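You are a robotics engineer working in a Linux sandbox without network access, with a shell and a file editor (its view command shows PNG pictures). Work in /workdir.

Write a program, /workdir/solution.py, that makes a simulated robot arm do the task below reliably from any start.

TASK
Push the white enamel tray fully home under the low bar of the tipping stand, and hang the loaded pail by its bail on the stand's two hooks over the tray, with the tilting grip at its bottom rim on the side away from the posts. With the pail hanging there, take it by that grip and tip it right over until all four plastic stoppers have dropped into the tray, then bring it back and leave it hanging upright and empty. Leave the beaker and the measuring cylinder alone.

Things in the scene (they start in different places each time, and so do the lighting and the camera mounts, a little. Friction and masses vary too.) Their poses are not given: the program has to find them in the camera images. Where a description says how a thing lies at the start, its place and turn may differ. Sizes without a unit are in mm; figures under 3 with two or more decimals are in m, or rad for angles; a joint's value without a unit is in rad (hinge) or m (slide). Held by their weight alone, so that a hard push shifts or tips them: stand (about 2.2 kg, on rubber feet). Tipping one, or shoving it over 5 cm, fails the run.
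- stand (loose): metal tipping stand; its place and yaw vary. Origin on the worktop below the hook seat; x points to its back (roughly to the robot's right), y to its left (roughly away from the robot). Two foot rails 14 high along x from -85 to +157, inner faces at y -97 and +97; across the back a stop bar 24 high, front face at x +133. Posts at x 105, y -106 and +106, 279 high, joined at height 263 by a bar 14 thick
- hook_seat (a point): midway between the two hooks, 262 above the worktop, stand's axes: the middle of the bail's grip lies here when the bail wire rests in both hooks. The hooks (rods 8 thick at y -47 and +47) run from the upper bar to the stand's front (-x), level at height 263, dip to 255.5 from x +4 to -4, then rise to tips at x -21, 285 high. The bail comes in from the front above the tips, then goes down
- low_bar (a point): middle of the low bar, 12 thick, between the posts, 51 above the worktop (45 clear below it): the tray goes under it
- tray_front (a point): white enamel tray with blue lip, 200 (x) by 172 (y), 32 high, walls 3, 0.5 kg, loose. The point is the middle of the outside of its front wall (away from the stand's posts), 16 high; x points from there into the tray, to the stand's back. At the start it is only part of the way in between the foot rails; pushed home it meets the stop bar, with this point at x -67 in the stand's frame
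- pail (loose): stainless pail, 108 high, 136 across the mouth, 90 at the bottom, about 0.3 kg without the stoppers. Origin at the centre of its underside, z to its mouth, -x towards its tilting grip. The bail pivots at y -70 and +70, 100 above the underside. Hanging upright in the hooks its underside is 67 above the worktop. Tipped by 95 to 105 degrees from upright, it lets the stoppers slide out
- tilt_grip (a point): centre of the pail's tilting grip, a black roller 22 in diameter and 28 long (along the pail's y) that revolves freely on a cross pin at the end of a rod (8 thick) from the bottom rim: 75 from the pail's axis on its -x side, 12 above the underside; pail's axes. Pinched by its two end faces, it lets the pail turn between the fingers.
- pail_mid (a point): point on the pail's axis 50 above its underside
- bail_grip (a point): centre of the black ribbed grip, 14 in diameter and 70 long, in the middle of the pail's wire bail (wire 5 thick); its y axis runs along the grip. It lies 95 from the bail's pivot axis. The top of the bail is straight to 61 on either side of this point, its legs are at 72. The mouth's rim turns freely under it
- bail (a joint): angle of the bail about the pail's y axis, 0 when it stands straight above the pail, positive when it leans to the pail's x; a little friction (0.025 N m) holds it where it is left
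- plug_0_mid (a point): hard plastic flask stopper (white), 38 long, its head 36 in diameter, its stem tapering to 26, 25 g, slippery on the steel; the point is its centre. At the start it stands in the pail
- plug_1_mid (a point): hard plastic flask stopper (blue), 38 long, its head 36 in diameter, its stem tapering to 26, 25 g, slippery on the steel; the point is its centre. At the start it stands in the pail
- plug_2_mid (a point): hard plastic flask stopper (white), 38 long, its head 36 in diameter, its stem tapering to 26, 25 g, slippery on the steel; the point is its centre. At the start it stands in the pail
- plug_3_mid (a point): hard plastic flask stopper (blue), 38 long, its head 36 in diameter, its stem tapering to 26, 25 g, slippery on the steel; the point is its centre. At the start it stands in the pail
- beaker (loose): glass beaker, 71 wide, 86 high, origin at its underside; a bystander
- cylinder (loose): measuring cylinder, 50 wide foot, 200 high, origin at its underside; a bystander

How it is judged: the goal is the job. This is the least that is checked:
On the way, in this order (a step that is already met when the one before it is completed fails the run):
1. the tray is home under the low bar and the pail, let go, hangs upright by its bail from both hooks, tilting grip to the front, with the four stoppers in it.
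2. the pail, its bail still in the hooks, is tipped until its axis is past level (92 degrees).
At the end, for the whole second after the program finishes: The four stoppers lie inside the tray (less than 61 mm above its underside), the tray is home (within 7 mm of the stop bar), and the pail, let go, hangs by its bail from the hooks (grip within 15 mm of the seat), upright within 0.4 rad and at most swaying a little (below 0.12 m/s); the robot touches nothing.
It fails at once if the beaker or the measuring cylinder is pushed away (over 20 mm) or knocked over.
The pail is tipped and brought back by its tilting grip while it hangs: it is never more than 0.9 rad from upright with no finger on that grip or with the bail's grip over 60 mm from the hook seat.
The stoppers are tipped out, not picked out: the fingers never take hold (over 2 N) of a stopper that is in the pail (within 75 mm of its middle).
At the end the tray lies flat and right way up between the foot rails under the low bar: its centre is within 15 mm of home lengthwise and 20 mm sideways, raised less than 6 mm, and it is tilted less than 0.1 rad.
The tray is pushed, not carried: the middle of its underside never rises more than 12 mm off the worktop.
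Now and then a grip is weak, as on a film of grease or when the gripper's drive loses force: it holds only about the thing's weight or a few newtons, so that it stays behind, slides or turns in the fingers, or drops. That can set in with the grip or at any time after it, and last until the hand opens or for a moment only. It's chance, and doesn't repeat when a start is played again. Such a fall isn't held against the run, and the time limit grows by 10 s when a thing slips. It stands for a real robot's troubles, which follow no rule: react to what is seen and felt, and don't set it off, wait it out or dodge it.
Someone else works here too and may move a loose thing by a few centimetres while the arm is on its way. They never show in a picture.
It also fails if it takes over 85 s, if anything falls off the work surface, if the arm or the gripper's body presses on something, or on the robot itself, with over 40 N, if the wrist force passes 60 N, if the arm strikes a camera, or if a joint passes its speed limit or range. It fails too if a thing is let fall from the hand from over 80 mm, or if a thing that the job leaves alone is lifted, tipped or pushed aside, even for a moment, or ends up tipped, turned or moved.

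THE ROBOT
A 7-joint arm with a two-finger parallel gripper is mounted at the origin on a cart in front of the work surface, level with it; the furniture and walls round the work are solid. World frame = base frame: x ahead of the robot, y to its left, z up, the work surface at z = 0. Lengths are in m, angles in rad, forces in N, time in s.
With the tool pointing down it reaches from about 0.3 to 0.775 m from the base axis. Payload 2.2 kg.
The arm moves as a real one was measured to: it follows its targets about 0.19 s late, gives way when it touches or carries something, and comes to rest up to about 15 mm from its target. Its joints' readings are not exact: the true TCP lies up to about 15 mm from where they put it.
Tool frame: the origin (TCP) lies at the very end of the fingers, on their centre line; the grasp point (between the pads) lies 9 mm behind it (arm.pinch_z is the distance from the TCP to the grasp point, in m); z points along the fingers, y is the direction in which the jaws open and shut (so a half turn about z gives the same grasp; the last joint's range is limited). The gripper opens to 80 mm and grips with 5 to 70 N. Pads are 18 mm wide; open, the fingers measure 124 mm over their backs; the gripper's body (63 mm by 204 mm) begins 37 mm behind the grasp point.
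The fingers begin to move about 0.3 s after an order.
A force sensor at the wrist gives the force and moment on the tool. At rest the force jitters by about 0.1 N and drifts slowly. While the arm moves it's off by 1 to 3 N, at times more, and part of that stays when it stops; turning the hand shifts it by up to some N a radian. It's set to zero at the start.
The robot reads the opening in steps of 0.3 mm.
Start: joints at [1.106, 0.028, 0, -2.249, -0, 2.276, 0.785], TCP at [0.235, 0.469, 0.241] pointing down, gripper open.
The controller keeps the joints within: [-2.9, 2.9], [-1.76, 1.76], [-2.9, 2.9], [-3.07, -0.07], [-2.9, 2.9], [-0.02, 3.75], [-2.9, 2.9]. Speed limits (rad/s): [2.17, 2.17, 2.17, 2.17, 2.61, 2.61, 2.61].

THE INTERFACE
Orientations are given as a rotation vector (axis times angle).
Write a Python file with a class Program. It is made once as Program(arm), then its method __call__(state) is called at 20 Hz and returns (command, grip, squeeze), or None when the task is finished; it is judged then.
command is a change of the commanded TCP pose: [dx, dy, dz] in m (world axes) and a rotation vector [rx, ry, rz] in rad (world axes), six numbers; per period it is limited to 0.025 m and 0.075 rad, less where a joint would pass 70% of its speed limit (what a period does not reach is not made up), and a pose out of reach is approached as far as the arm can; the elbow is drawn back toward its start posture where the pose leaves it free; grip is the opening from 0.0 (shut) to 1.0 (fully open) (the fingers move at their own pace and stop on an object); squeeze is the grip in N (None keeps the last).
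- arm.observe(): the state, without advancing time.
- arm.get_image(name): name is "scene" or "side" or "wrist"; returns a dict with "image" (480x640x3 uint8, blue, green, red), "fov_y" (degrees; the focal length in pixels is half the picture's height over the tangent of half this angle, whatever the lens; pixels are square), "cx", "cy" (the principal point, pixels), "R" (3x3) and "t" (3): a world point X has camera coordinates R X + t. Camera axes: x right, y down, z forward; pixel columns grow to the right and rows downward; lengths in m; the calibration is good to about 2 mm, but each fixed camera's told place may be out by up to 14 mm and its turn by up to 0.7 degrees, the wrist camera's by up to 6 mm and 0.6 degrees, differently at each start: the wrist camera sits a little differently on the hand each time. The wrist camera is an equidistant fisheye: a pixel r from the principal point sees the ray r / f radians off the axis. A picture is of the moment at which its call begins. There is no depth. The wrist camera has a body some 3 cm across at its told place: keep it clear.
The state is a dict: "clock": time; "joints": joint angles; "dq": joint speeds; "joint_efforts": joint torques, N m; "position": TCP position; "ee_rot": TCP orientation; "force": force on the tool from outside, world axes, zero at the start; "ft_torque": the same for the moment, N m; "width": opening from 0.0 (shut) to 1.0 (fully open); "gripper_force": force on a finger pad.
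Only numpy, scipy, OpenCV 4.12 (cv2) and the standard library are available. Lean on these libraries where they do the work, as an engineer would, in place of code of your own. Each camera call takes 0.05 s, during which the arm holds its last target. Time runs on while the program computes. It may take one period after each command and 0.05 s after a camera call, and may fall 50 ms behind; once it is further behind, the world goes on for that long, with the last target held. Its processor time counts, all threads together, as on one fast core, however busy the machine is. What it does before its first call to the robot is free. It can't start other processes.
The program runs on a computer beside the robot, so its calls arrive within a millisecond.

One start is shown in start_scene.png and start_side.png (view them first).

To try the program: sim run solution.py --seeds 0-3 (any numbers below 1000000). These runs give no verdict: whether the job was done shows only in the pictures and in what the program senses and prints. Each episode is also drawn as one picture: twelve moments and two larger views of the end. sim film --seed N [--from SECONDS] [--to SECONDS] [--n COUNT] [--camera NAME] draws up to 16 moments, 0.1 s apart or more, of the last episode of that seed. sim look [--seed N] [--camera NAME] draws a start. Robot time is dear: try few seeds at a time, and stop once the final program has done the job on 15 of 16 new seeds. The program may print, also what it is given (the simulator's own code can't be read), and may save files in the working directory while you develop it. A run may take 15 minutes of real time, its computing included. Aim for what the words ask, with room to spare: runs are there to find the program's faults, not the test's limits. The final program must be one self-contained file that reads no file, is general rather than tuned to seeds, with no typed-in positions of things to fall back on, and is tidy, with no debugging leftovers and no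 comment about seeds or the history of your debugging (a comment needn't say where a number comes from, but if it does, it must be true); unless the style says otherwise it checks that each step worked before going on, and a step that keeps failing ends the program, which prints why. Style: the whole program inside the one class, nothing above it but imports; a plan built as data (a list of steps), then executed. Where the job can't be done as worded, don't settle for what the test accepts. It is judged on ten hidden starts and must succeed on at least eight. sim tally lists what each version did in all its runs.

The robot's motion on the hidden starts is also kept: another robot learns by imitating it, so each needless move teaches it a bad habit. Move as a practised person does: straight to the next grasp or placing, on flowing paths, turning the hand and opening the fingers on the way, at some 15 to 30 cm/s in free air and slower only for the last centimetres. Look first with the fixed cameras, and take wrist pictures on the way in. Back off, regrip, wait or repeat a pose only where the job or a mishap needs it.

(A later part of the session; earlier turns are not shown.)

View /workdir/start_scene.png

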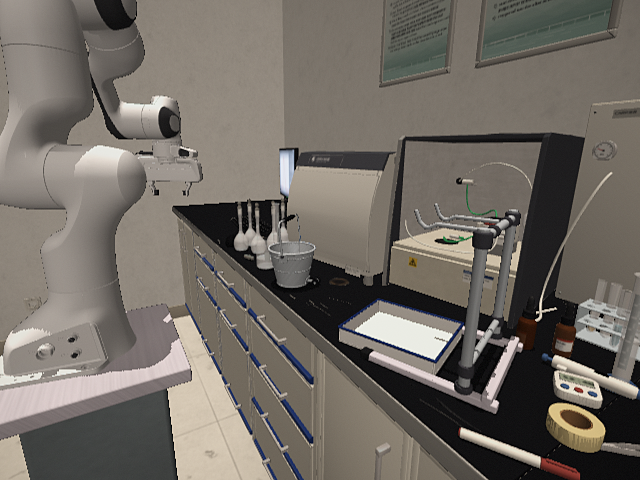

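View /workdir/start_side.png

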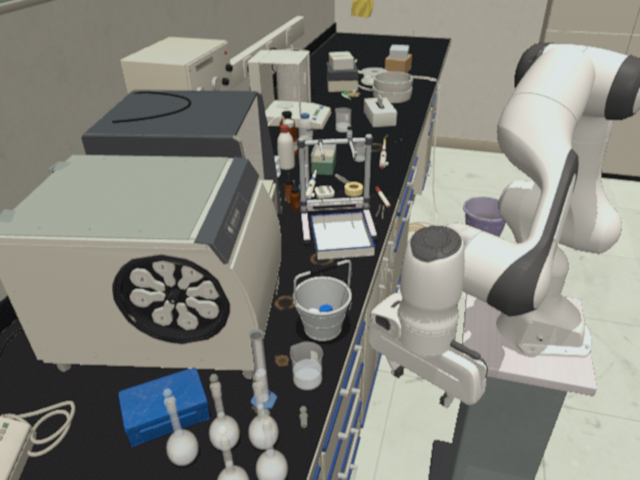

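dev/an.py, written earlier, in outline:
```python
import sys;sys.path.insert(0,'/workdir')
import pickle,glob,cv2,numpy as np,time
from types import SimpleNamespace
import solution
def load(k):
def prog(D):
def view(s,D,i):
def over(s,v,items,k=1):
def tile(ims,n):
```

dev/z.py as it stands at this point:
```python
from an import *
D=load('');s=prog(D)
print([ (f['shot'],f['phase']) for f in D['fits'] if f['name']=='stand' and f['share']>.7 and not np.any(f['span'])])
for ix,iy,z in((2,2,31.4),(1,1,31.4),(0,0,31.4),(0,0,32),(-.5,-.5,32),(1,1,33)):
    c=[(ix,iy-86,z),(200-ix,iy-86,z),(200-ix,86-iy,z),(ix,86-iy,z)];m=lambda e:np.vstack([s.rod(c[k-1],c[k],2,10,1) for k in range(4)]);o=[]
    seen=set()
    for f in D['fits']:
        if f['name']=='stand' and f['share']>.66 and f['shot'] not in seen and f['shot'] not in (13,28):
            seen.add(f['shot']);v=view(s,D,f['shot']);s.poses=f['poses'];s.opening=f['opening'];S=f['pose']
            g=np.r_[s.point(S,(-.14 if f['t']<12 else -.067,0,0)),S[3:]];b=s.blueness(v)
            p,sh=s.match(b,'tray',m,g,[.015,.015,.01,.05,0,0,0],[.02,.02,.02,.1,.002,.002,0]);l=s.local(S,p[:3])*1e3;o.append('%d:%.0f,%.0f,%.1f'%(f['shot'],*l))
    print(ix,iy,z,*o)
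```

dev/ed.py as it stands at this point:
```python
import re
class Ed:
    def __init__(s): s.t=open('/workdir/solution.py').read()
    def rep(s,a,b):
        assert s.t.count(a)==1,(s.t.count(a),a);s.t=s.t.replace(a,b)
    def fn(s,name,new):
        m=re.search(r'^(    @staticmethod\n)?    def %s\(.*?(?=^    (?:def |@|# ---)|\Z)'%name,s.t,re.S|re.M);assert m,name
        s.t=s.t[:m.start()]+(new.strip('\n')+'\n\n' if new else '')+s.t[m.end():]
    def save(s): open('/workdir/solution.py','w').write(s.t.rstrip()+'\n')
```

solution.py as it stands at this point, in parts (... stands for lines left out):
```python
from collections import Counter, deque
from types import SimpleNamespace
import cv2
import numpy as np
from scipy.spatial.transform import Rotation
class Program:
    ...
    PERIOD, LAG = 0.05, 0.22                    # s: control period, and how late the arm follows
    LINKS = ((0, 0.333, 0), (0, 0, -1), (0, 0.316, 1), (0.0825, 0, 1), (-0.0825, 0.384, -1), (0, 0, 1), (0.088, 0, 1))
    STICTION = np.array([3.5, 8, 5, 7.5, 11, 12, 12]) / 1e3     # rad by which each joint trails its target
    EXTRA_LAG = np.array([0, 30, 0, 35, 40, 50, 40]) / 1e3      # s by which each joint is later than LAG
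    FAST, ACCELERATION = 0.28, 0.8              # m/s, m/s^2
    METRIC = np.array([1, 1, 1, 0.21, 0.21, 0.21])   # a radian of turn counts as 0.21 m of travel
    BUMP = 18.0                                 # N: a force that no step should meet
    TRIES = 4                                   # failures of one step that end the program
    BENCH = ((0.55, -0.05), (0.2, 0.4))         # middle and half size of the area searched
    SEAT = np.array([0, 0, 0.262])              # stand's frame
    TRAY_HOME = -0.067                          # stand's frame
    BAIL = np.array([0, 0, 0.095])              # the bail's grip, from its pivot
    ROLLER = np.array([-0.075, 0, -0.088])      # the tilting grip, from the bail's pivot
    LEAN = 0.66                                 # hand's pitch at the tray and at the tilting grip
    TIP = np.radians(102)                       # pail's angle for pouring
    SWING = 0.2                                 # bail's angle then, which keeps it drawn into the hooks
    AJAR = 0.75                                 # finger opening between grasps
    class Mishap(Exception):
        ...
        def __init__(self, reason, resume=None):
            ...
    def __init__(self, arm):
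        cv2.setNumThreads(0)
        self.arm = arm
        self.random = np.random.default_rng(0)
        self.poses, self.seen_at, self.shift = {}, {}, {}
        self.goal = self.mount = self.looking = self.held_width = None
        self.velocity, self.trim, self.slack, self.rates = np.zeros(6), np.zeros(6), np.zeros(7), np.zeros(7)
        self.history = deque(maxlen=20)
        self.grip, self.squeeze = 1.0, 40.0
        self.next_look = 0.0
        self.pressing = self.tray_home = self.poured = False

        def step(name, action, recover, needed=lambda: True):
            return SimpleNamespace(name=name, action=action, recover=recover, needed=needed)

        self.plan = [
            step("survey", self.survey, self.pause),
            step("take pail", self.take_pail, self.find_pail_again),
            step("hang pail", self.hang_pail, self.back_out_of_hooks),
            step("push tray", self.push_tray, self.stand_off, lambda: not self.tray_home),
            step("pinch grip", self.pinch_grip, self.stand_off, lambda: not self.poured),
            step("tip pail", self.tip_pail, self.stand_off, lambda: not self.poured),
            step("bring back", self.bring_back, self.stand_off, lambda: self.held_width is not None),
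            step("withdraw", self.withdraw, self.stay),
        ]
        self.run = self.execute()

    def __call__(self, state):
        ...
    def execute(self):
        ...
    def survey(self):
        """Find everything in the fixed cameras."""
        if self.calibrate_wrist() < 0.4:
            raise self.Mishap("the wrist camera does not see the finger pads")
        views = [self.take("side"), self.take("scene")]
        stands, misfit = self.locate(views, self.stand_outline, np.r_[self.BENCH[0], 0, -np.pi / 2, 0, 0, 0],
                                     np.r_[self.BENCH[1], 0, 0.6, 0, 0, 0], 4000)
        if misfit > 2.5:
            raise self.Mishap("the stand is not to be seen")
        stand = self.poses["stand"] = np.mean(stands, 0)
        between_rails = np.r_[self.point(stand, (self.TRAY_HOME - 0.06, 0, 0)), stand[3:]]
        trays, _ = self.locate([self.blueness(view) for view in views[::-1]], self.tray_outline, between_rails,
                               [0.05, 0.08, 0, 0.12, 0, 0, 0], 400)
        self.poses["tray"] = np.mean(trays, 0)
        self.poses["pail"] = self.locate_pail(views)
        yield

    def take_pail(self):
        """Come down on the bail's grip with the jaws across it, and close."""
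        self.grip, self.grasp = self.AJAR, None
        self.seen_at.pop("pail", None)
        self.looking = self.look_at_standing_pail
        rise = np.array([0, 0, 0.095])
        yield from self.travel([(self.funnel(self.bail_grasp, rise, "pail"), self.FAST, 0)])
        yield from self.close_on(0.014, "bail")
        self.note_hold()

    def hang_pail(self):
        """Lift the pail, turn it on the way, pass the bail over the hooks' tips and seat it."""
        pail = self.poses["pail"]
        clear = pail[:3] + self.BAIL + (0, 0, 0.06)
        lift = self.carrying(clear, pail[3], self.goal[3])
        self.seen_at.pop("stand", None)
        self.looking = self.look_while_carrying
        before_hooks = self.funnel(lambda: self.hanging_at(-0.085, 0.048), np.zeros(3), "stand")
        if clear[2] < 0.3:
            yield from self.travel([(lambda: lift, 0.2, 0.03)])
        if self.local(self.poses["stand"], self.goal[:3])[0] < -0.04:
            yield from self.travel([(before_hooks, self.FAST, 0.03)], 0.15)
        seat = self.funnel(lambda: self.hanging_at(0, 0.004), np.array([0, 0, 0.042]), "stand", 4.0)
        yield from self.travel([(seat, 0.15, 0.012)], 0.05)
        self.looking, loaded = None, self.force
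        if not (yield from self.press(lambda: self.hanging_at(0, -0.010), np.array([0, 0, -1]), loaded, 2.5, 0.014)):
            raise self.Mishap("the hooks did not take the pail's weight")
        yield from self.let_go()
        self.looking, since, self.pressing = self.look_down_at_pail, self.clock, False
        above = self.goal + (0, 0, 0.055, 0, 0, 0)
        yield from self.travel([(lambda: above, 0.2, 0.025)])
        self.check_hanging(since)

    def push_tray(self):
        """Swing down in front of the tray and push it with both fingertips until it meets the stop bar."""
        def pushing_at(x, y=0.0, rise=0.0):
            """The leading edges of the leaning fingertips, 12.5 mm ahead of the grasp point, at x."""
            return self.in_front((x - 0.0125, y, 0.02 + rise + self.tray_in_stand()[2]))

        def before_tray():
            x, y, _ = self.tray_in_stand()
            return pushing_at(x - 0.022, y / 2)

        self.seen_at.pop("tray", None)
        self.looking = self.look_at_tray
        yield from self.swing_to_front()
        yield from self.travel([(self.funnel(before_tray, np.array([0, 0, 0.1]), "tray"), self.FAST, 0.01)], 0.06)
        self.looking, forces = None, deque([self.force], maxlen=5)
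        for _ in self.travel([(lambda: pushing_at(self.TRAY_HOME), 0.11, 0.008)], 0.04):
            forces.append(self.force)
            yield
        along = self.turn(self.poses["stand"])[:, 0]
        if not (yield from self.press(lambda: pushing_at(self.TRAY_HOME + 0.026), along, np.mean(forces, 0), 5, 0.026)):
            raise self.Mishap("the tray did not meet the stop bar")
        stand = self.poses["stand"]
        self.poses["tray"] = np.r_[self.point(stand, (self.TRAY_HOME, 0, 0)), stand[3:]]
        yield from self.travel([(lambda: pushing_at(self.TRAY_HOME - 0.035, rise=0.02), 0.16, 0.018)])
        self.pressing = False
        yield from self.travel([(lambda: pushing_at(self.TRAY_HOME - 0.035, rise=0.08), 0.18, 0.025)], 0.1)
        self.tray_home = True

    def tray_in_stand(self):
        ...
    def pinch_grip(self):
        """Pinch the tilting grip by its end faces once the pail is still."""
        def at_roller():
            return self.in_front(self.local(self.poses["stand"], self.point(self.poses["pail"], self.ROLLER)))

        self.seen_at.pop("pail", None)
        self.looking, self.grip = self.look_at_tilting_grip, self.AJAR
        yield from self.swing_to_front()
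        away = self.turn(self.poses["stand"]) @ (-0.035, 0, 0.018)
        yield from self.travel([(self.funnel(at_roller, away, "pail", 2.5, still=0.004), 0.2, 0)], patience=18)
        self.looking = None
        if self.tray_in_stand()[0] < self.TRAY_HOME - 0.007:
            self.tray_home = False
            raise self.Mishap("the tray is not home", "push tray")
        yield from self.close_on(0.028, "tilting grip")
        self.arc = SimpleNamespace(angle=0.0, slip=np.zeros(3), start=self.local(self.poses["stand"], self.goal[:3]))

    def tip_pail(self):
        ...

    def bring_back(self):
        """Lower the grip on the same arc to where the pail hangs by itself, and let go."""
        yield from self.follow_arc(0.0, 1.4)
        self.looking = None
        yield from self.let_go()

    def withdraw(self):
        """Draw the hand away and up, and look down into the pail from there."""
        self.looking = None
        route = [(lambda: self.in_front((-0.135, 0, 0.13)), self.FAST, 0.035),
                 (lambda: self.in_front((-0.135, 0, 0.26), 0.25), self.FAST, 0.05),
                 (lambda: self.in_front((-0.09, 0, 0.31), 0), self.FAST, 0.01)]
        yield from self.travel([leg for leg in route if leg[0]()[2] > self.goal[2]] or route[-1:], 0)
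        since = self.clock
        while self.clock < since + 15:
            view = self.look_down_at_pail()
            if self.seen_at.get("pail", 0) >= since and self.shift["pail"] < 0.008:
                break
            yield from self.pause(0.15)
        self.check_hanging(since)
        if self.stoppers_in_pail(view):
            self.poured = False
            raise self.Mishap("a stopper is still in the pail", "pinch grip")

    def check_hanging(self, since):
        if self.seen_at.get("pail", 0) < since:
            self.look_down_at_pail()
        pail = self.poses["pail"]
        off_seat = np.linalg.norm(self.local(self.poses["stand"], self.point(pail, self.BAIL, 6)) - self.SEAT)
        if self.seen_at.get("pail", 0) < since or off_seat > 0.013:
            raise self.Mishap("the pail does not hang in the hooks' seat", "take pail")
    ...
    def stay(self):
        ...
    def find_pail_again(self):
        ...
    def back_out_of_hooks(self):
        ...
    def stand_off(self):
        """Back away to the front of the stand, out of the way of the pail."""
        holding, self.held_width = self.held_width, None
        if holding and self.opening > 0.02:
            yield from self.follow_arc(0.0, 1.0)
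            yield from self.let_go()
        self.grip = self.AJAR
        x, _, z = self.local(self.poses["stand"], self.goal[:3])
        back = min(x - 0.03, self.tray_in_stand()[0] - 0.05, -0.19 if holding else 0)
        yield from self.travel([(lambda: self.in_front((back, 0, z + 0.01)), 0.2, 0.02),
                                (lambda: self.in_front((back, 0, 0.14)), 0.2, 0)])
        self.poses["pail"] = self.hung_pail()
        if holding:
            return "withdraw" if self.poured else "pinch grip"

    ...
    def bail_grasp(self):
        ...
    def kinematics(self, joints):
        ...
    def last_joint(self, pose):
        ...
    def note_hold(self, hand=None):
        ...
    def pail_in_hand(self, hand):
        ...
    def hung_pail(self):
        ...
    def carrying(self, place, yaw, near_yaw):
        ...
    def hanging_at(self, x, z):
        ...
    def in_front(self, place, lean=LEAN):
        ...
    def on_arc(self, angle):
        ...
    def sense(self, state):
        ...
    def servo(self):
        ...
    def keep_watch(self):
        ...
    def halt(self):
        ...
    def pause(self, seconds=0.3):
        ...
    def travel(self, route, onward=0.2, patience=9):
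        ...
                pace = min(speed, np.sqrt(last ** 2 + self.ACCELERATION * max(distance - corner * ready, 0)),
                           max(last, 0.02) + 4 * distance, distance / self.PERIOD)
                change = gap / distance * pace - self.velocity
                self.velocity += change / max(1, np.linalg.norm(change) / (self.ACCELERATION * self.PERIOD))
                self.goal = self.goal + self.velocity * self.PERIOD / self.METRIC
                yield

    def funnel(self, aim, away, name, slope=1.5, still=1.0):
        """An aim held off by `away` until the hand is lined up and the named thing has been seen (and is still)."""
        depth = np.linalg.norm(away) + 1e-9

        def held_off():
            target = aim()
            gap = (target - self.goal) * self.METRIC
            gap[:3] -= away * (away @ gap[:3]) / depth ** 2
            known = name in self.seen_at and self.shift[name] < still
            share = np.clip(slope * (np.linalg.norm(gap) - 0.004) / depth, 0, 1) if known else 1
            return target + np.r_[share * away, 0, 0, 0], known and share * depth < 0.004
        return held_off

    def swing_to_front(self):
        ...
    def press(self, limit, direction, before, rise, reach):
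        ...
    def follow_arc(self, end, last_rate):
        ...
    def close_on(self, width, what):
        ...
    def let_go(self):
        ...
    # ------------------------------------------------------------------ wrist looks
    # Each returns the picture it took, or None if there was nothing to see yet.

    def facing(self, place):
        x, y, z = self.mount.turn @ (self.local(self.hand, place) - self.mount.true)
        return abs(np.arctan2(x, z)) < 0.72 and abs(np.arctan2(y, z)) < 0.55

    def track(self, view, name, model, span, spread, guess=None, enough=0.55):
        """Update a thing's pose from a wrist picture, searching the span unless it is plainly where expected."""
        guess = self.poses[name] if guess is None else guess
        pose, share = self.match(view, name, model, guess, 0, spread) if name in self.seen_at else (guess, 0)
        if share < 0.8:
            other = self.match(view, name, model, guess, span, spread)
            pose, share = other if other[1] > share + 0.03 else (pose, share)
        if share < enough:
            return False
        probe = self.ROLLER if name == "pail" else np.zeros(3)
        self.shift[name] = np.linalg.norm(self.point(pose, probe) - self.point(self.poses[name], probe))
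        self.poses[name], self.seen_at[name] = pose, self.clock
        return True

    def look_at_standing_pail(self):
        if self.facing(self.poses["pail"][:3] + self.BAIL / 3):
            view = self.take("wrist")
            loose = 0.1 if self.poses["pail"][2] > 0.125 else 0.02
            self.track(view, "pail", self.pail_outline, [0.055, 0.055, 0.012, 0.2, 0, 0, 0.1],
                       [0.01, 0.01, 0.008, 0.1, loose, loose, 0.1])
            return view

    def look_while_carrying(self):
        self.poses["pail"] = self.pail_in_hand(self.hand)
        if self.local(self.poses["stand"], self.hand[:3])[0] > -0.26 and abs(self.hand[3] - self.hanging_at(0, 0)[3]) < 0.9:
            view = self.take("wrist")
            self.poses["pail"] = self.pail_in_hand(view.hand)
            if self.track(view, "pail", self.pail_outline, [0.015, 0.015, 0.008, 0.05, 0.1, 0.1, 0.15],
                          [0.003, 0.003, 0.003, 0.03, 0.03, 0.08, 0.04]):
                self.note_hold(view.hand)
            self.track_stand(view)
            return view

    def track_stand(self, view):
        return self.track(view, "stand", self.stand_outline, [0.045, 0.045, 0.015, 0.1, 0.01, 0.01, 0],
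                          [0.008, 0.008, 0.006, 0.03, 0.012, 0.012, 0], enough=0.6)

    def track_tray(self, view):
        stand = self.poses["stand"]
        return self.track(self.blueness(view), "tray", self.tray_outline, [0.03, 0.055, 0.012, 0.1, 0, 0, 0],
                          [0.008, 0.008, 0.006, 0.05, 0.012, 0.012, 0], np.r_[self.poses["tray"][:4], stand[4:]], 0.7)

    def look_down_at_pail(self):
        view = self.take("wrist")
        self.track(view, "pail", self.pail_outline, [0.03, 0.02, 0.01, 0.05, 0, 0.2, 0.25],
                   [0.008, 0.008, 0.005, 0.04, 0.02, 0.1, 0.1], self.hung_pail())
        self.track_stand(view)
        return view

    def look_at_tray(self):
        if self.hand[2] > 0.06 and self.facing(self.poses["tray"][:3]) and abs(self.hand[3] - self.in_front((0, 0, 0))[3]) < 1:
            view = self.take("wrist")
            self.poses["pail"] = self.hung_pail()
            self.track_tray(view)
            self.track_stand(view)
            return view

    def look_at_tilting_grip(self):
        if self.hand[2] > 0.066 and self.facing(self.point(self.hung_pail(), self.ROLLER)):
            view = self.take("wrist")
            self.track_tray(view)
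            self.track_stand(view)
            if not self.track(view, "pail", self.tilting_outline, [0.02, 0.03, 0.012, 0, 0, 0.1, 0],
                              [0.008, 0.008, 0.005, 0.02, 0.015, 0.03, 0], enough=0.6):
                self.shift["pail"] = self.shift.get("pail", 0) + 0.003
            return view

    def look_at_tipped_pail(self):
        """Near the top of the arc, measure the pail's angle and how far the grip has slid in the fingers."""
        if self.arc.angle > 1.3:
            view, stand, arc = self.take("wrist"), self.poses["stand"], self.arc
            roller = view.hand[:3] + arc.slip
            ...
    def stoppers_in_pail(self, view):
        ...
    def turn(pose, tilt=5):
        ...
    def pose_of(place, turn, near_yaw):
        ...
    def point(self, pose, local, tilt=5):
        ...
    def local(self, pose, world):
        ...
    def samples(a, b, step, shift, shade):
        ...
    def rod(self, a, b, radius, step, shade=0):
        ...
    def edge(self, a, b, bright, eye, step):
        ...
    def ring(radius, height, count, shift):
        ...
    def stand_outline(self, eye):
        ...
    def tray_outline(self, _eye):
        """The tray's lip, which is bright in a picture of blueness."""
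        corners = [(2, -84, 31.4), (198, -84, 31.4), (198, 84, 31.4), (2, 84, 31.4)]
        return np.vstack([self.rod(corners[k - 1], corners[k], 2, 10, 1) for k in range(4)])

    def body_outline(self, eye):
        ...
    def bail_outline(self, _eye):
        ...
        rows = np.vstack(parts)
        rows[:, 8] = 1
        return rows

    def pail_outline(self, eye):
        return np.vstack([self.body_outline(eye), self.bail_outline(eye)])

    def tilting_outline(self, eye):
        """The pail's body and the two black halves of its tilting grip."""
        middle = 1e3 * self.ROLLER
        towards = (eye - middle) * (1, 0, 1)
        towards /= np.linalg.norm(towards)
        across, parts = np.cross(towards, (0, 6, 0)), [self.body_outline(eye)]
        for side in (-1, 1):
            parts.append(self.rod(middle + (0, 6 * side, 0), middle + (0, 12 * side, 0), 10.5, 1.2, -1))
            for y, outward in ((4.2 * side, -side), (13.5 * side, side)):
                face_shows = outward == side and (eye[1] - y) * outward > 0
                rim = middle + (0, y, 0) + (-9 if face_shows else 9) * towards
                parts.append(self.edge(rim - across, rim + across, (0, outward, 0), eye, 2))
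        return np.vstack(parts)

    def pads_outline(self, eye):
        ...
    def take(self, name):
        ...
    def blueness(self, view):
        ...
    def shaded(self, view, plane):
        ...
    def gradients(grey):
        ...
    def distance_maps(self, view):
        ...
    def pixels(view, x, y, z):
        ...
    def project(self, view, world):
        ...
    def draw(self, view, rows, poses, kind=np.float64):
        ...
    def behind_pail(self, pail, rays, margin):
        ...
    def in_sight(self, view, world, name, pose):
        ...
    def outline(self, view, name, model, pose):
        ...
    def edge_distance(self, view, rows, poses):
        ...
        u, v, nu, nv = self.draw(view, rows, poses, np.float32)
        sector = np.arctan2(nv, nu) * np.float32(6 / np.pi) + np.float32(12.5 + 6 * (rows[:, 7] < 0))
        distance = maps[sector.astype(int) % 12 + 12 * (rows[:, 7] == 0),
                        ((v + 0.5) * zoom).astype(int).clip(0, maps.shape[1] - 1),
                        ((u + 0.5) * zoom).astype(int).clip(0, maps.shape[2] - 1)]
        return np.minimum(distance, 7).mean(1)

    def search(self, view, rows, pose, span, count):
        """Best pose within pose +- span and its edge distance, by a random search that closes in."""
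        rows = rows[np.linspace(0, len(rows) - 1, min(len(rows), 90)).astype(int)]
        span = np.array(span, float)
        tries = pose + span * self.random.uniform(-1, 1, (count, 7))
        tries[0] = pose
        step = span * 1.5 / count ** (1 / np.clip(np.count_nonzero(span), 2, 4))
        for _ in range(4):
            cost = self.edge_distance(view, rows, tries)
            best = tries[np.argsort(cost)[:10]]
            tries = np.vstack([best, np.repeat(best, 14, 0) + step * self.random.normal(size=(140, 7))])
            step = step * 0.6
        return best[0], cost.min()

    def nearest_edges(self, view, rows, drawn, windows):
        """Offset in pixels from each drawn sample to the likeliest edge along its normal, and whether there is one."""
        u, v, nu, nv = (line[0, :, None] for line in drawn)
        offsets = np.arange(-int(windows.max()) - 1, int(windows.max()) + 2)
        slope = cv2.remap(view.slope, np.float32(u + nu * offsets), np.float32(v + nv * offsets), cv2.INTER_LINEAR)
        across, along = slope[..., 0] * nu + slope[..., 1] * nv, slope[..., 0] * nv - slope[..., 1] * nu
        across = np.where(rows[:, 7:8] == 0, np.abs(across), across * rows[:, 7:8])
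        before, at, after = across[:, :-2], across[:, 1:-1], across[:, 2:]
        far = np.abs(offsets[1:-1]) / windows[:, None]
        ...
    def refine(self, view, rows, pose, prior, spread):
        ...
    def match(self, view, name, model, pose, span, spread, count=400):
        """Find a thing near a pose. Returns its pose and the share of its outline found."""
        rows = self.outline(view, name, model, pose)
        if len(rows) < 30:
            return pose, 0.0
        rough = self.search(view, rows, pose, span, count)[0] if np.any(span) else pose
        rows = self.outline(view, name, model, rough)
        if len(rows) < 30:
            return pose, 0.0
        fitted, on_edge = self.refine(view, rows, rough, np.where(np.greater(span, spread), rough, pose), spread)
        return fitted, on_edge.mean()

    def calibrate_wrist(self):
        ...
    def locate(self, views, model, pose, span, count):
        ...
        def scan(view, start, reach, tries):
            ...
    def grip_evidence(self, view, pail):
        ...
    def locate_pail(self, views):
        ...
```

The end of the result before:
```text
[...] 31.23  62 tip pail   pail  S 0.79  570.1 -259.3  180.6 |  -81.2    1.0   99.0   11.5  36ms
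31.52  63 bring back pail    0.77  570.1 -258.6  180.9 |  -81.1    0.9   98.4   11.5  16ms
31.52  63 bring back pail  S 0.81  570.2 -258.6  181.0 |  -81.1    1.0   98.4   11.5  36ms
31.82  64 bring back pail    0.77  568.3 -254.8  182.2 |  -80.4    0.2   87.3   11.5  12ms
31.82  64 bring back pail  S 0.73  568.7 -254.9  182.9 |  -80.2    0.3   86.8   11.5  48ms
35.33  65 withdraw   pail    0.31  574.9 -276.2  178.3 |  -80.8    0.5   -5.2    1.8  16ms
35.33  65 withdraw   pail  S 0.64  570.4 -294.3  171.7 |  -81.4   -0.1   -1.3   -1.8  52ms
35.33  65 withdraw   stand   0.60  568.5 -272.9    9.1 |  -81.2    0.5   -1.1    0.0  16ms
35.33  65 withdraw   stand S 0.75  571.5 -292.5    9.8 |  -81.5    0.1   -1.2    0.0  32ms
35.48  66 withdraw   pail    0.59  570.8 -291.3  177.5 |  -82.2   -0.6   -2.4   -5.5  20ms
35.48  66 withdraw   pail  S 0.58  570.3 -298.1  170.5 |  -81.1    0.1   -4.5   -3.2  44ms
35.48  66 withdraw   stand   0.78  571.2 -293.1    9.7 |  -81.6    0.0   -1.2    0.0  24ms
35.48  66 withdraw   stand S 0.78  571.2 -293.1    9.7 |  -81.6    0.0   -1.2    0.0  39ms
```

```bash
cd /workdir; cat > dev/z.py <<'E'
from an import *
D=load('');s=prog(D)
for f in D['fits']:
    if f['model']=='tilting_outline' and f['t']>19:
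        r=s.point(f['pose'],s.ROLLER);print(f['shot'],f['phase'],'%.2f'%f['share'],r*1e3,'in hand',s.local(f['hand'],r)*1e3)
ims=[]
for i in(48,49,50,51,52,53,54,58,61):
    f=max([f for f in D['fits'] if f['shot']==i and f['name']=='pail'],key=lambda f:f['share']);s.poses=f['poses'];s.opening=f['opening'];v=view(s,D,i)
    im=over(s,v,[('pail',s.tilting_outline,f['pose'])],3);ims.append(im[290*3:480*3,250*3:470*3])
cv2.imwrite('../pics/z.png',tile(ims,3))
E
cd dev; python3 z.py
```

View /workdir/pics/z.png

```text
38 pinch grip 0.85 [ 566.1 -215.3   80.7] in hand [-38.2   8.2 -28.1]
39 pinch grip 0.76 [ 565.8 -214.9   80.3] in hand [-20.2   3.2 -42.8]
39 pinch grip 0.74 [ 565.8 -215.2   80.3] in hand [-20.4   3.2 -43. ]
40 pinch grip 0.77 [ 565.8 -216.8   79.6] in hand [-13.8  -2.1 -35.7]
40 pinch grip 0.69 [ 565.7 -216.2   79.7] in hand [-13.4  -2.1 -35.3]
41 pinch grip 0.74 [ 562.6 -210.7   79.5] in hand [ 2.2 -3.4 -7.3]
41 pinch grip 0.78 [ 562.5 -209.9   79.7] in hand [ 2.7 -3.5 -6.7]
42 pinch grip 0.78 [ 563.2 -212.2   79.6] in hand [ 3.1 -2.9  0.9]
42 pinch grip 0.76 [ 563.2 -212.1   79.6] in hand [ 3.1 -2.9  0.9]
43 pinch grip 0.80 [ 565.  -214.1   80.1] in hand [-14.7   3.3 -15.7]
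44 pinch grip 0.80 [ 565.1 -215.3   80.1] in hand [-14.3   2.1 -17.3]
48 pinch grip 0.90 [ 566.5 -217.5   80.6] in hand [-39.9   8.4 -30.8]
49 pinch grip 0.85 [ 566.4 -218.1   79.8] in hand [-22.3   2.9 -46.4]
50 pinch grip 0.81 [ 566.  -217.6   79.4] in hand [-12.4  -3.1 -35.9]
51 pinch grip 0.80 [ 563.3 -212.8   79.3] in hand [ 2.4 -3.7 -7.3]
52 pinch grip 0.76 [ 563.6 -213.5   79.5] in hand [ 2.7 -2.8  1.1]
52 pinch grip 0.78 [ 563.7 -213.7   79.5] in hand [ 2.6 -2.8  1. ]
53 pinch grip 0.80 [ 564.7 -214.4   80. ] in hand [-13.    3.4 -14.3]
53 pinch grip 0.85 [ 564.9 -214.8   80. ] in hand [-13.3   3.4 -14.6]
54 pinch grip 0.81 [ 565.1 -216.1   80. ] in hand [-11.9   1.8 -15.4]
55 tip pail 0.72 [ 557.  -145.7  205.4] in hand [1.2 0.5 0.1]
55 tip pail 0.78 [ 557.2 -146.3  205.3] in hand [ 0.7  0.4 -0.4]
56 tip pail 0.78 [ 555.4 -157.8  235.8] in hand [3.2 1.  2. ]
56 tip pail 0.84 [ 555.2 -157.1  235.8] in hand [3.7 1.1 2.4]
57 tip pail 0.81 [ 556.1 -167.3  248.6] in hand [2.7 1.  1.7]
58 tip pail 0.83 [ 556.3 -171.2  254.7] in hand [3.3 1.1 2.3]
59 tip pail 0.74 [ 557.3 -178.5  262.2] in hand [2.8 1.1 2.1]
59 tip pail 0.74 [ 557.3 -178.3  262.2] in hand [3.  1.1 2.2]
60 tip pail 0.81 [ 558.  -185.   268.7] in hand [2.8 1.  2.1]
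61 tip pail 0.81 [ 557.4 -186.5  268.7] in hand [2.  0.9 1.2]
62 tip pail 0.75 [ 557.1 -185.6  268.4] in hand [2.4 1.  1.9]
62 tip pail 0.79 [ 557.  -185.2  268.4] in hand [2.8 1.  2.2]
63 bring back 0.77 [ 556.9 -183.6  267.9] in hand [2.8 1.1 2.4]
63 bring back 0.81 [ 557.  -183.6  267.9] in hand [2.8 1.1 2.4]
64 bring back 0.77 [ 552.7 -164.6  252.9] in hand [3.2 1.1 2.1]
64 bring back 0.73 [ 552.7 -164.3  253. ] in hand [3.4 1.1 2.3]
```

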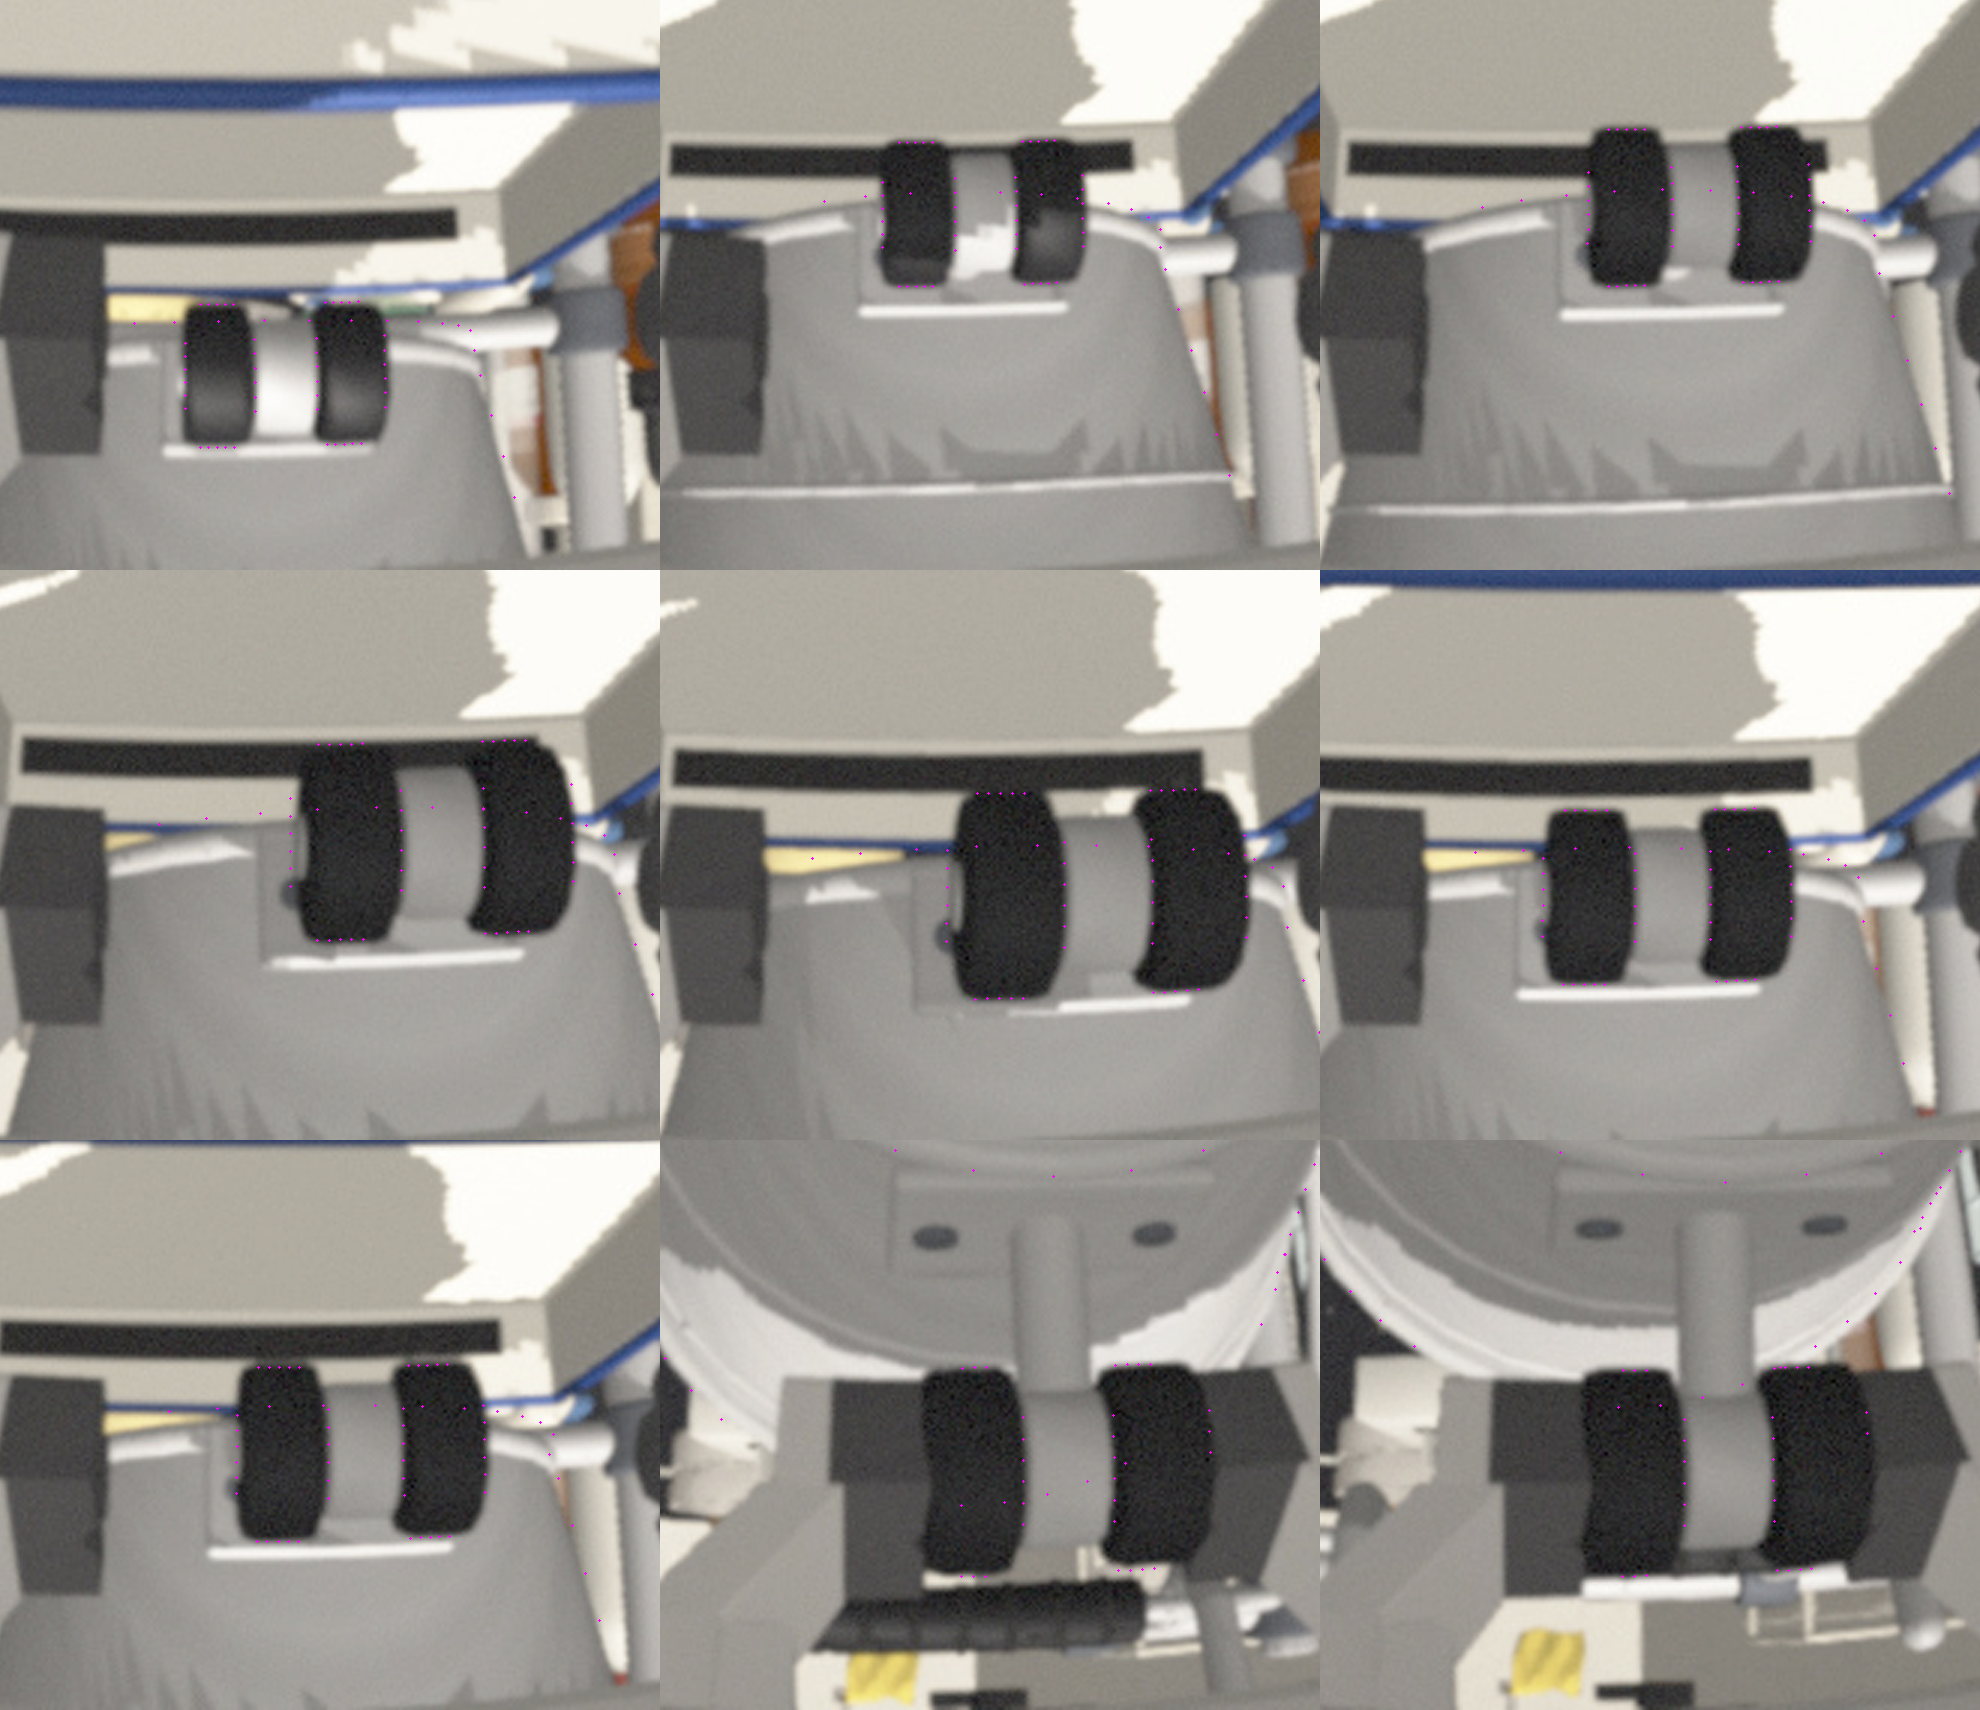

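```bash
cd /workdir; cat > dev/p3.py <<'E'
from ed import *
e=Ed()
e.rep("[(2, -84, 31.4), (198, -84, 31.4), (198, 84, 31.4), (2, 84, 31.4)]","[(0, -86, 32), (200, -86, 32), (200, 86, 32), (0, 86, 32)]")
e.rep("10.5, 1.2, -1","10.35, 1.2, -1");e.rep("(13.5 * side, side)","(13.3 * side, side)")
e.fn('search','''
    def search(self, view, rows, pose, span, count):
        """Best pose within pose +- span and its edge distance, by a random search that closes in.

        The span gives a reach for each entry of the pose, or is a table of directions to search along.
        """
        rows = rows[np.linspace(0, len(rows) - 1, min(len(rows), 90)).astype(int)]
        ways = np.array(span) if np.ndim(span) == 2 else np.diag(span)[np.nonzero(span)]
        tries = pose + self.random.uniform(-1, 1, (count, len(ways))) @ ways
        tries[0] = pose
        step = 1.5 / count ** (1 / np.clip(len(ways), 2, 4))
        for _ in range(4):
            cost = self.edge_distance(view, rows, tries)
            best = tries[np.argsort(cost)[:10]]
            tries = np.vstack([best, np.repeat(best, 14, 0) + self.random.normal(0, step, (140, len(ways))) @ ways])
            step *= 0.6
        return best[0], cost.min()
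''')
e.rep('''        fitted, on_edge = self.refine(view, rows, rough, np.where(np.greater(span, spread), rough, pose), spread)''',
'''        prior = np.where(np.abs(np.atleast_2d(span)).max(0) > spread, rough, pose)
        fitted, on_edge = self.refine(view, rows, rough, prior, spread)''')
e.fn('track','''
    def track(self, view, name, model, span, spread, guess=None, enough=0.55):
        """Update a thing's pose from a wrist picture, searching the span unless it is plainly where expected."""
        guess = self.poses[name] if guess is None else guess
        pose, share = self.match(view, name, model, guess, 0, spread) if name in self.seen_at else (guess, 0)
        if share < 0.8:
            other = self.match(view, name, model, guess, span, spread)
            pose, share = other if other[1] > share + 0.03 else (pose, share)
        if share >= enough:
            self.poses[name], self.seen_at[name] = pose, self.clock
        return share >= enough

    def track_hanging(self, view, model, reach):
        """Track the pail in the hooks, where it can swing at the hooks and at the pivots and slide sideways."""
        back, left, up = self.turn(self.poses["stand"]).T
        ways = [np.r_[-self.BAIL[2] * reach * back, 0, 0, 0, reach], np.r_[0, 0, 0, 0, 0, reach, 0],
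                np.r_[0.02 * left, 0, 0, 0, 0], np.r_[0.008 * up, 0, 0, 0, 0], np.r_[0.012 * back, 0, 0, 0, 0]]
        before = self.point(self.poses["pail"], self.ROLLER)
        found = self.track(view, "pail", model, ways, [0.008, 0.008, 0.005, 0.02, 0.015, 0.04, 0.05], self.hung_pail())
        moved = np.linalg.norm(self.point(self.poses["pail"], self.ROLLER) - before)
        if found and moved < 0.005:
            self.calm += 1
        elif found and (moved > 0.012 or self.calm < 0) or not found and self.swinging:
            self.calm = -3 if self.swinging else -1
        return found
''')
e.fn('look_down_at_pail','''
    def look_at_hooks(self):
        view = self.take("wrist")
        self.track_stand(view)
        self.track_hanging(view, self.pail_outline if self.tray_in_stand()[0] < -0.09 else self.whole_outline, 0.2)
        return view
''')
e.rep('''    def tilting_outline(self, eye):''','''    def whole_outline(self, eye):
        return np.vstack([self.tilting_outline(eye), self.bail_outline(eye)])

    def tilting_outline(self, eye):''')
e.fn('look_at_tray','''
    def look_at_tray(self):
        if self.hand[2] > 0.06 and self.facing(self.poses["tray"][:3]) and abs(self.hand[3] - self.in_front((0, 0, 0))[3]) < 1:
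            view = self.take("wrist")
            self.poses["pail"] = self.hung_pail()
            self.track_tray(view, view.eye[2] > 0.17 and self.track_stand(view))
            return view
''')
e.fn('track_tray','''
    def track_tray(self, view, stand_seen):
        """Track the tray. A small shift is the arm's reading error, and an unseen stand shares it."""
        stand, before = self.poses["stand"], self.poses["tray"]
        known = "tray" in self.seen_at
        self.track(self.blueness(view), "tray", self.tray_outline, [0.03, 0.055, 0.012, 0.1, 0, 0, 0],
                   [0.008, 0.008, 0.006, 0.05, 0.012, 0.012, 0], np.r_[before[:4], stand[4:]], 0.7)
        shift = (self.poses["tray"] - before)[:3]
        if known and not stand_seen and np.linalg.norm(shift) < 0.008:
            self.poses["stand"] = stand + np.r_[shift, 0, 0, 0, 0]
''')
e.fn('look_at_tilting_grip','''
    def look_at_tilting_grip(self):
        roller = self.point(self.poses["pail"], self.ROLLER)
        near = self.calm >= 0 and np.linalg.norm(roller - self.hand[:3]) < 0.015
        if self.hand[2] > 0.066 and not near and self.facing(self.point(self.hung_pail(), self.ROLLER)):
            view = self.take("wrist")
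            self.track_tray(view, view.eye[2] > 0.17 and self.track_stand(view))
            self.track_hanging(view, self.tilting_outline, 0.15)
            return view
''')
e.rep("self.poses, self.seen_at, self.shift = {}, {}, {}","self.poses, self.seen_at = {}, {}")
e.rep("self.next_look = 0.0","self.next_look, self.calm = 0.0, 0")
e.rep("self.pressing = self.tray_home = self.poured = False","self.pressing = self.tray_home = self.poured = self.swinging = False")
e.rep("def funnel(self, aim, away, name, slope=1.5, still=1.0):","def funnel(self, aim, away, name, slope=1.5):")
e.rep("known = name in self.seen_at and self.shift[name] < still","known = name in self.seen_at and self.calm >= 0")
e.rep('''"pail", 2.5, still=0.004), 0.2, 0)], patience=18)
        self.looking = None''','''"pail", 2.5), 0.2, 0)], patience=18)
        self.looking, self.swinging = None, False''')
e.rep('''        self.looking, self.grip = self.look_at_tilting_grip, self.AJAR''','''        self.looking, self.grip, self.calm = self.look_at_tilting_grip, self.AJAR, -3 * self.swinging''')
e.rep("        self.grip, self.grasp = self.AJAR, None","        self.grip, self.grasp, self.calm = self.AJAR, None, 0")
e.rep('''        self.looking = self.look_at_tray
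''','''        self.looking, self.calm = self.look_at_tray, 0
''')
e.rep('''        self.looking, since, self.pressing = self.look_down_at_pail, self.clock, False
        above = self.goal + (0, 0, 0.055, 0, 0, 0)
        yield from self.travel([(lambda: above, 0.2, 0.025)])
        self.check_hanging(since)''','''        self.pressing = False
        above = self.goal + (0, 0, 0.045, 0, 0, 0)
        yield from self.travel([(lambda: above, 0.15, 0.025)], 0.15)
        self.check_hanging()''')
e.fn('withdraw','''
    def withdraw(self):
        """Draw the hand away and up, and look down into the pail from there."""
        route = [(lambda: self.in_front((-0.125, 0, 0.12)), self.FAST, 0.035),
                 (lambda: self.in_front((-0.135, 0, 0.27), 0.25), self.FAST, 0.05),
                 (lambda: self.in_front((-0.07, 0, 0.325), 0), self.FAST, 0.004)]
        yield from self.travel([leg for leg in route[:2] if leg[0]()[2] > self.goal[2]] + route[2:], 0)
        self.calm, until = -3 * self.swinging, self.clock + 15
        while self.swinging and self.calm < 0 and self.clock < until:
            self.look_at_hooks()
            yield from self.pause(0.2)
        self.swinging = False
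        view = self.check_hanging()
        if self.track_tray(view, True) and self.tray_in_stand()[0] < self.TRAY_HOME - 0.006:
            self.tray_home = False
            raise self.Mishap("the tray has left the stop bar", "push tray")
        if self.stoppers_in_pail(view):
            self.poured = False
            raise self.Mishap("a stopper is still in the pail", "pinch grip")
''')
e.rep('''            self.poses["stand"] = stand + np.r_[shift, 0, 0, 0, 0]
''','''            self.poses["stand"] = stand + np.r_[shift, 0, 0, 0, 0]
        return found
''')
e.rep('''        self.track(self.blueness(view), "tray", self.tray_outline, [0.03, 0.055, 0.012, 0.1, 0, 0, 0],
                   [''','''        found = self.track(self.blueness(view), "tray", self.tray_outline, [0.03, 0.055, 0.012, 0.1, 0, 0, 0],
                           [''')
e.fn('check_hanging','''
    def check_hanging(self):
        """See from above that the bail lies in the hooks' seat; returns the picture."""
        for _ in range(3):
            self.seen_at.pop("pail", None)
            view = self.look_at_hooks()
            grip = self.local(self.poses["stand"], self.point(self.poses["pail"], self.BAIL, 6))
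            if "pail" in self.seen_at and np.linalg.norm(grip - self.SEAT) < 0.013:
                return view
        raise self.Mishap("the pail does not hang in the hooks' seat", "take pail")
''')
e.rep('''        stand = self.poses["stand"]
        self.poses["tray"] = np.r_[self.point(stand, (self.TRAY_HOME, 0, 0)), stand[3:]]
''','''        stand, (_, y, z) = self.poses["stand"], self.tray_in_stand()
        x = self.TRAY_HOME + (self.hand - pushing_at(self.TRAY_HOME))[:3] @ along
        self.poses["tray"] = np.r_[self.point(stand, (x, y, z)), stand[3:]]
        if x < self.TRAY_HOME - 0.008:
            raise self.Mishap(f"the tray stuck {1e3 * (self.TRAY_HOME - x):.0f} mm short of the stop bar")
        self.poses["stand"] = stand + np.r_[(x - self.TRAY_HOME) * along, 0, 0, 0, 0]
''')
e.rep('''        holding, self.held_width = self.held_width, None
        if holding and self.opening > 0.02:
            yield from self.follow_arc(0.0, 1.0)
            yield from self.let_go()
''','''        holding, self.held_width = self.held_width, None
        if holding and self.opening > 0.022:
            yield from self.follow_arc(0.0, 1.0)
            yield from self.let_go()
        self.swinging = self.swinging or holding is not None
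''')
e.rep("(lambda: self.in_front((back, 0, 0.14)), 0.2, 0)])","(lambda: self.in_front((back, 0, 0.18)), 0.2, 0.01)], 0)")
e.save()
E
cd dev; python3 p3.py; cd ..; rm data/run*; sim run dev/dbg.py --seeds 0,1,3,6 || sim run dev/dbg.py --seeds 0-3
```

```text
seed 0: ran (23.86 s, 0.11 s of it while the program computed)
  peaks (forces smoothed over 0.04 s; joint_speed as a share of its limit): {'wrist_N': 12.04, 'joint_speed': 0.42}
  printed:
    survey@0.0 take pail@0.3 hang pail@4.1 push tray@8.0 pinch grip@13.0 tip pail@14.8 bring back@18.2 withdraw@20.6
    data/run_21719253.pkl q7 -1.20..0.79
seed 1: ran (24.74 s, 0.19 s of it while the program computed)
  peaks (forces smoothed over 0.04 s; joint_speed as a share of its limit): {'wrist_N': 11.17, 'joint_speed': 0.68}
  printed:
    survey@0.0 take pail@0.4 hang pail@4.7 push tray@8.7 pinch grip@13.9 tip pail@15.7 bring back@19.1 withdraw@21.5
    data/run_21722110.pkl q7 -1.54..0.79
seed 3: ran (33.72 s, 0.62 s of it while the program computed)
  peaks (forces smoothed over 0.04 s; joint_speed as a share of its limit): {'wrist_N': 16.75, 'joint_speed': 0.71}
  printed:
    5.4 s, take pail: the fingers closed to 1 mm, not on the bail
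    16.1 s, take pail: the fingers closed to 1 mm, not on the bail
    22.1 s, take pail: the fingers closed to 1 mm, not on the bail
    30.6 s, take pail: the fingers closed to 1 mm, not on the bail
    Giving up: 'take pail' keeps failing: the fingers closed to 1 mm, not on the bail
    survey@0.0 take pail@0.4 REC take pail@5.4 take pail@6.8 REC take pail@16.1 take pail@17.5 REC take pail@22.1 take pail@23.6 REC take pail@30.6
    data/run_21825426.pkl q7 -2.79..2.89
seed 6: ran (24.69 s, 0.24 s of it while the program computed)
  peaks (forces smoothed over 0.04 s; joint_speed as a share of its limit): {'wrist_N': 12.75, 'joint_speed': 0.5}
  printed:
    survey@0.0 take pail@0.4 hang pail@4.7 push tray@8.9 pinch grip@13.8 tip pail@15.6 bring back@19.0 withdraw@21.4
    data/run_21759705.pkl q7 -1.29..0.79
seed 0 drawn, picture: /workdir/pics/film_25_0.png
seed 1 drawn, picture: /workdir/pics/film_25_1.png
seed 3 drawn, picture: /workdir/pics/film_25_3.png
seed 6 drawn, picture: /workdir/pics/film_25_6.png
4 run
```

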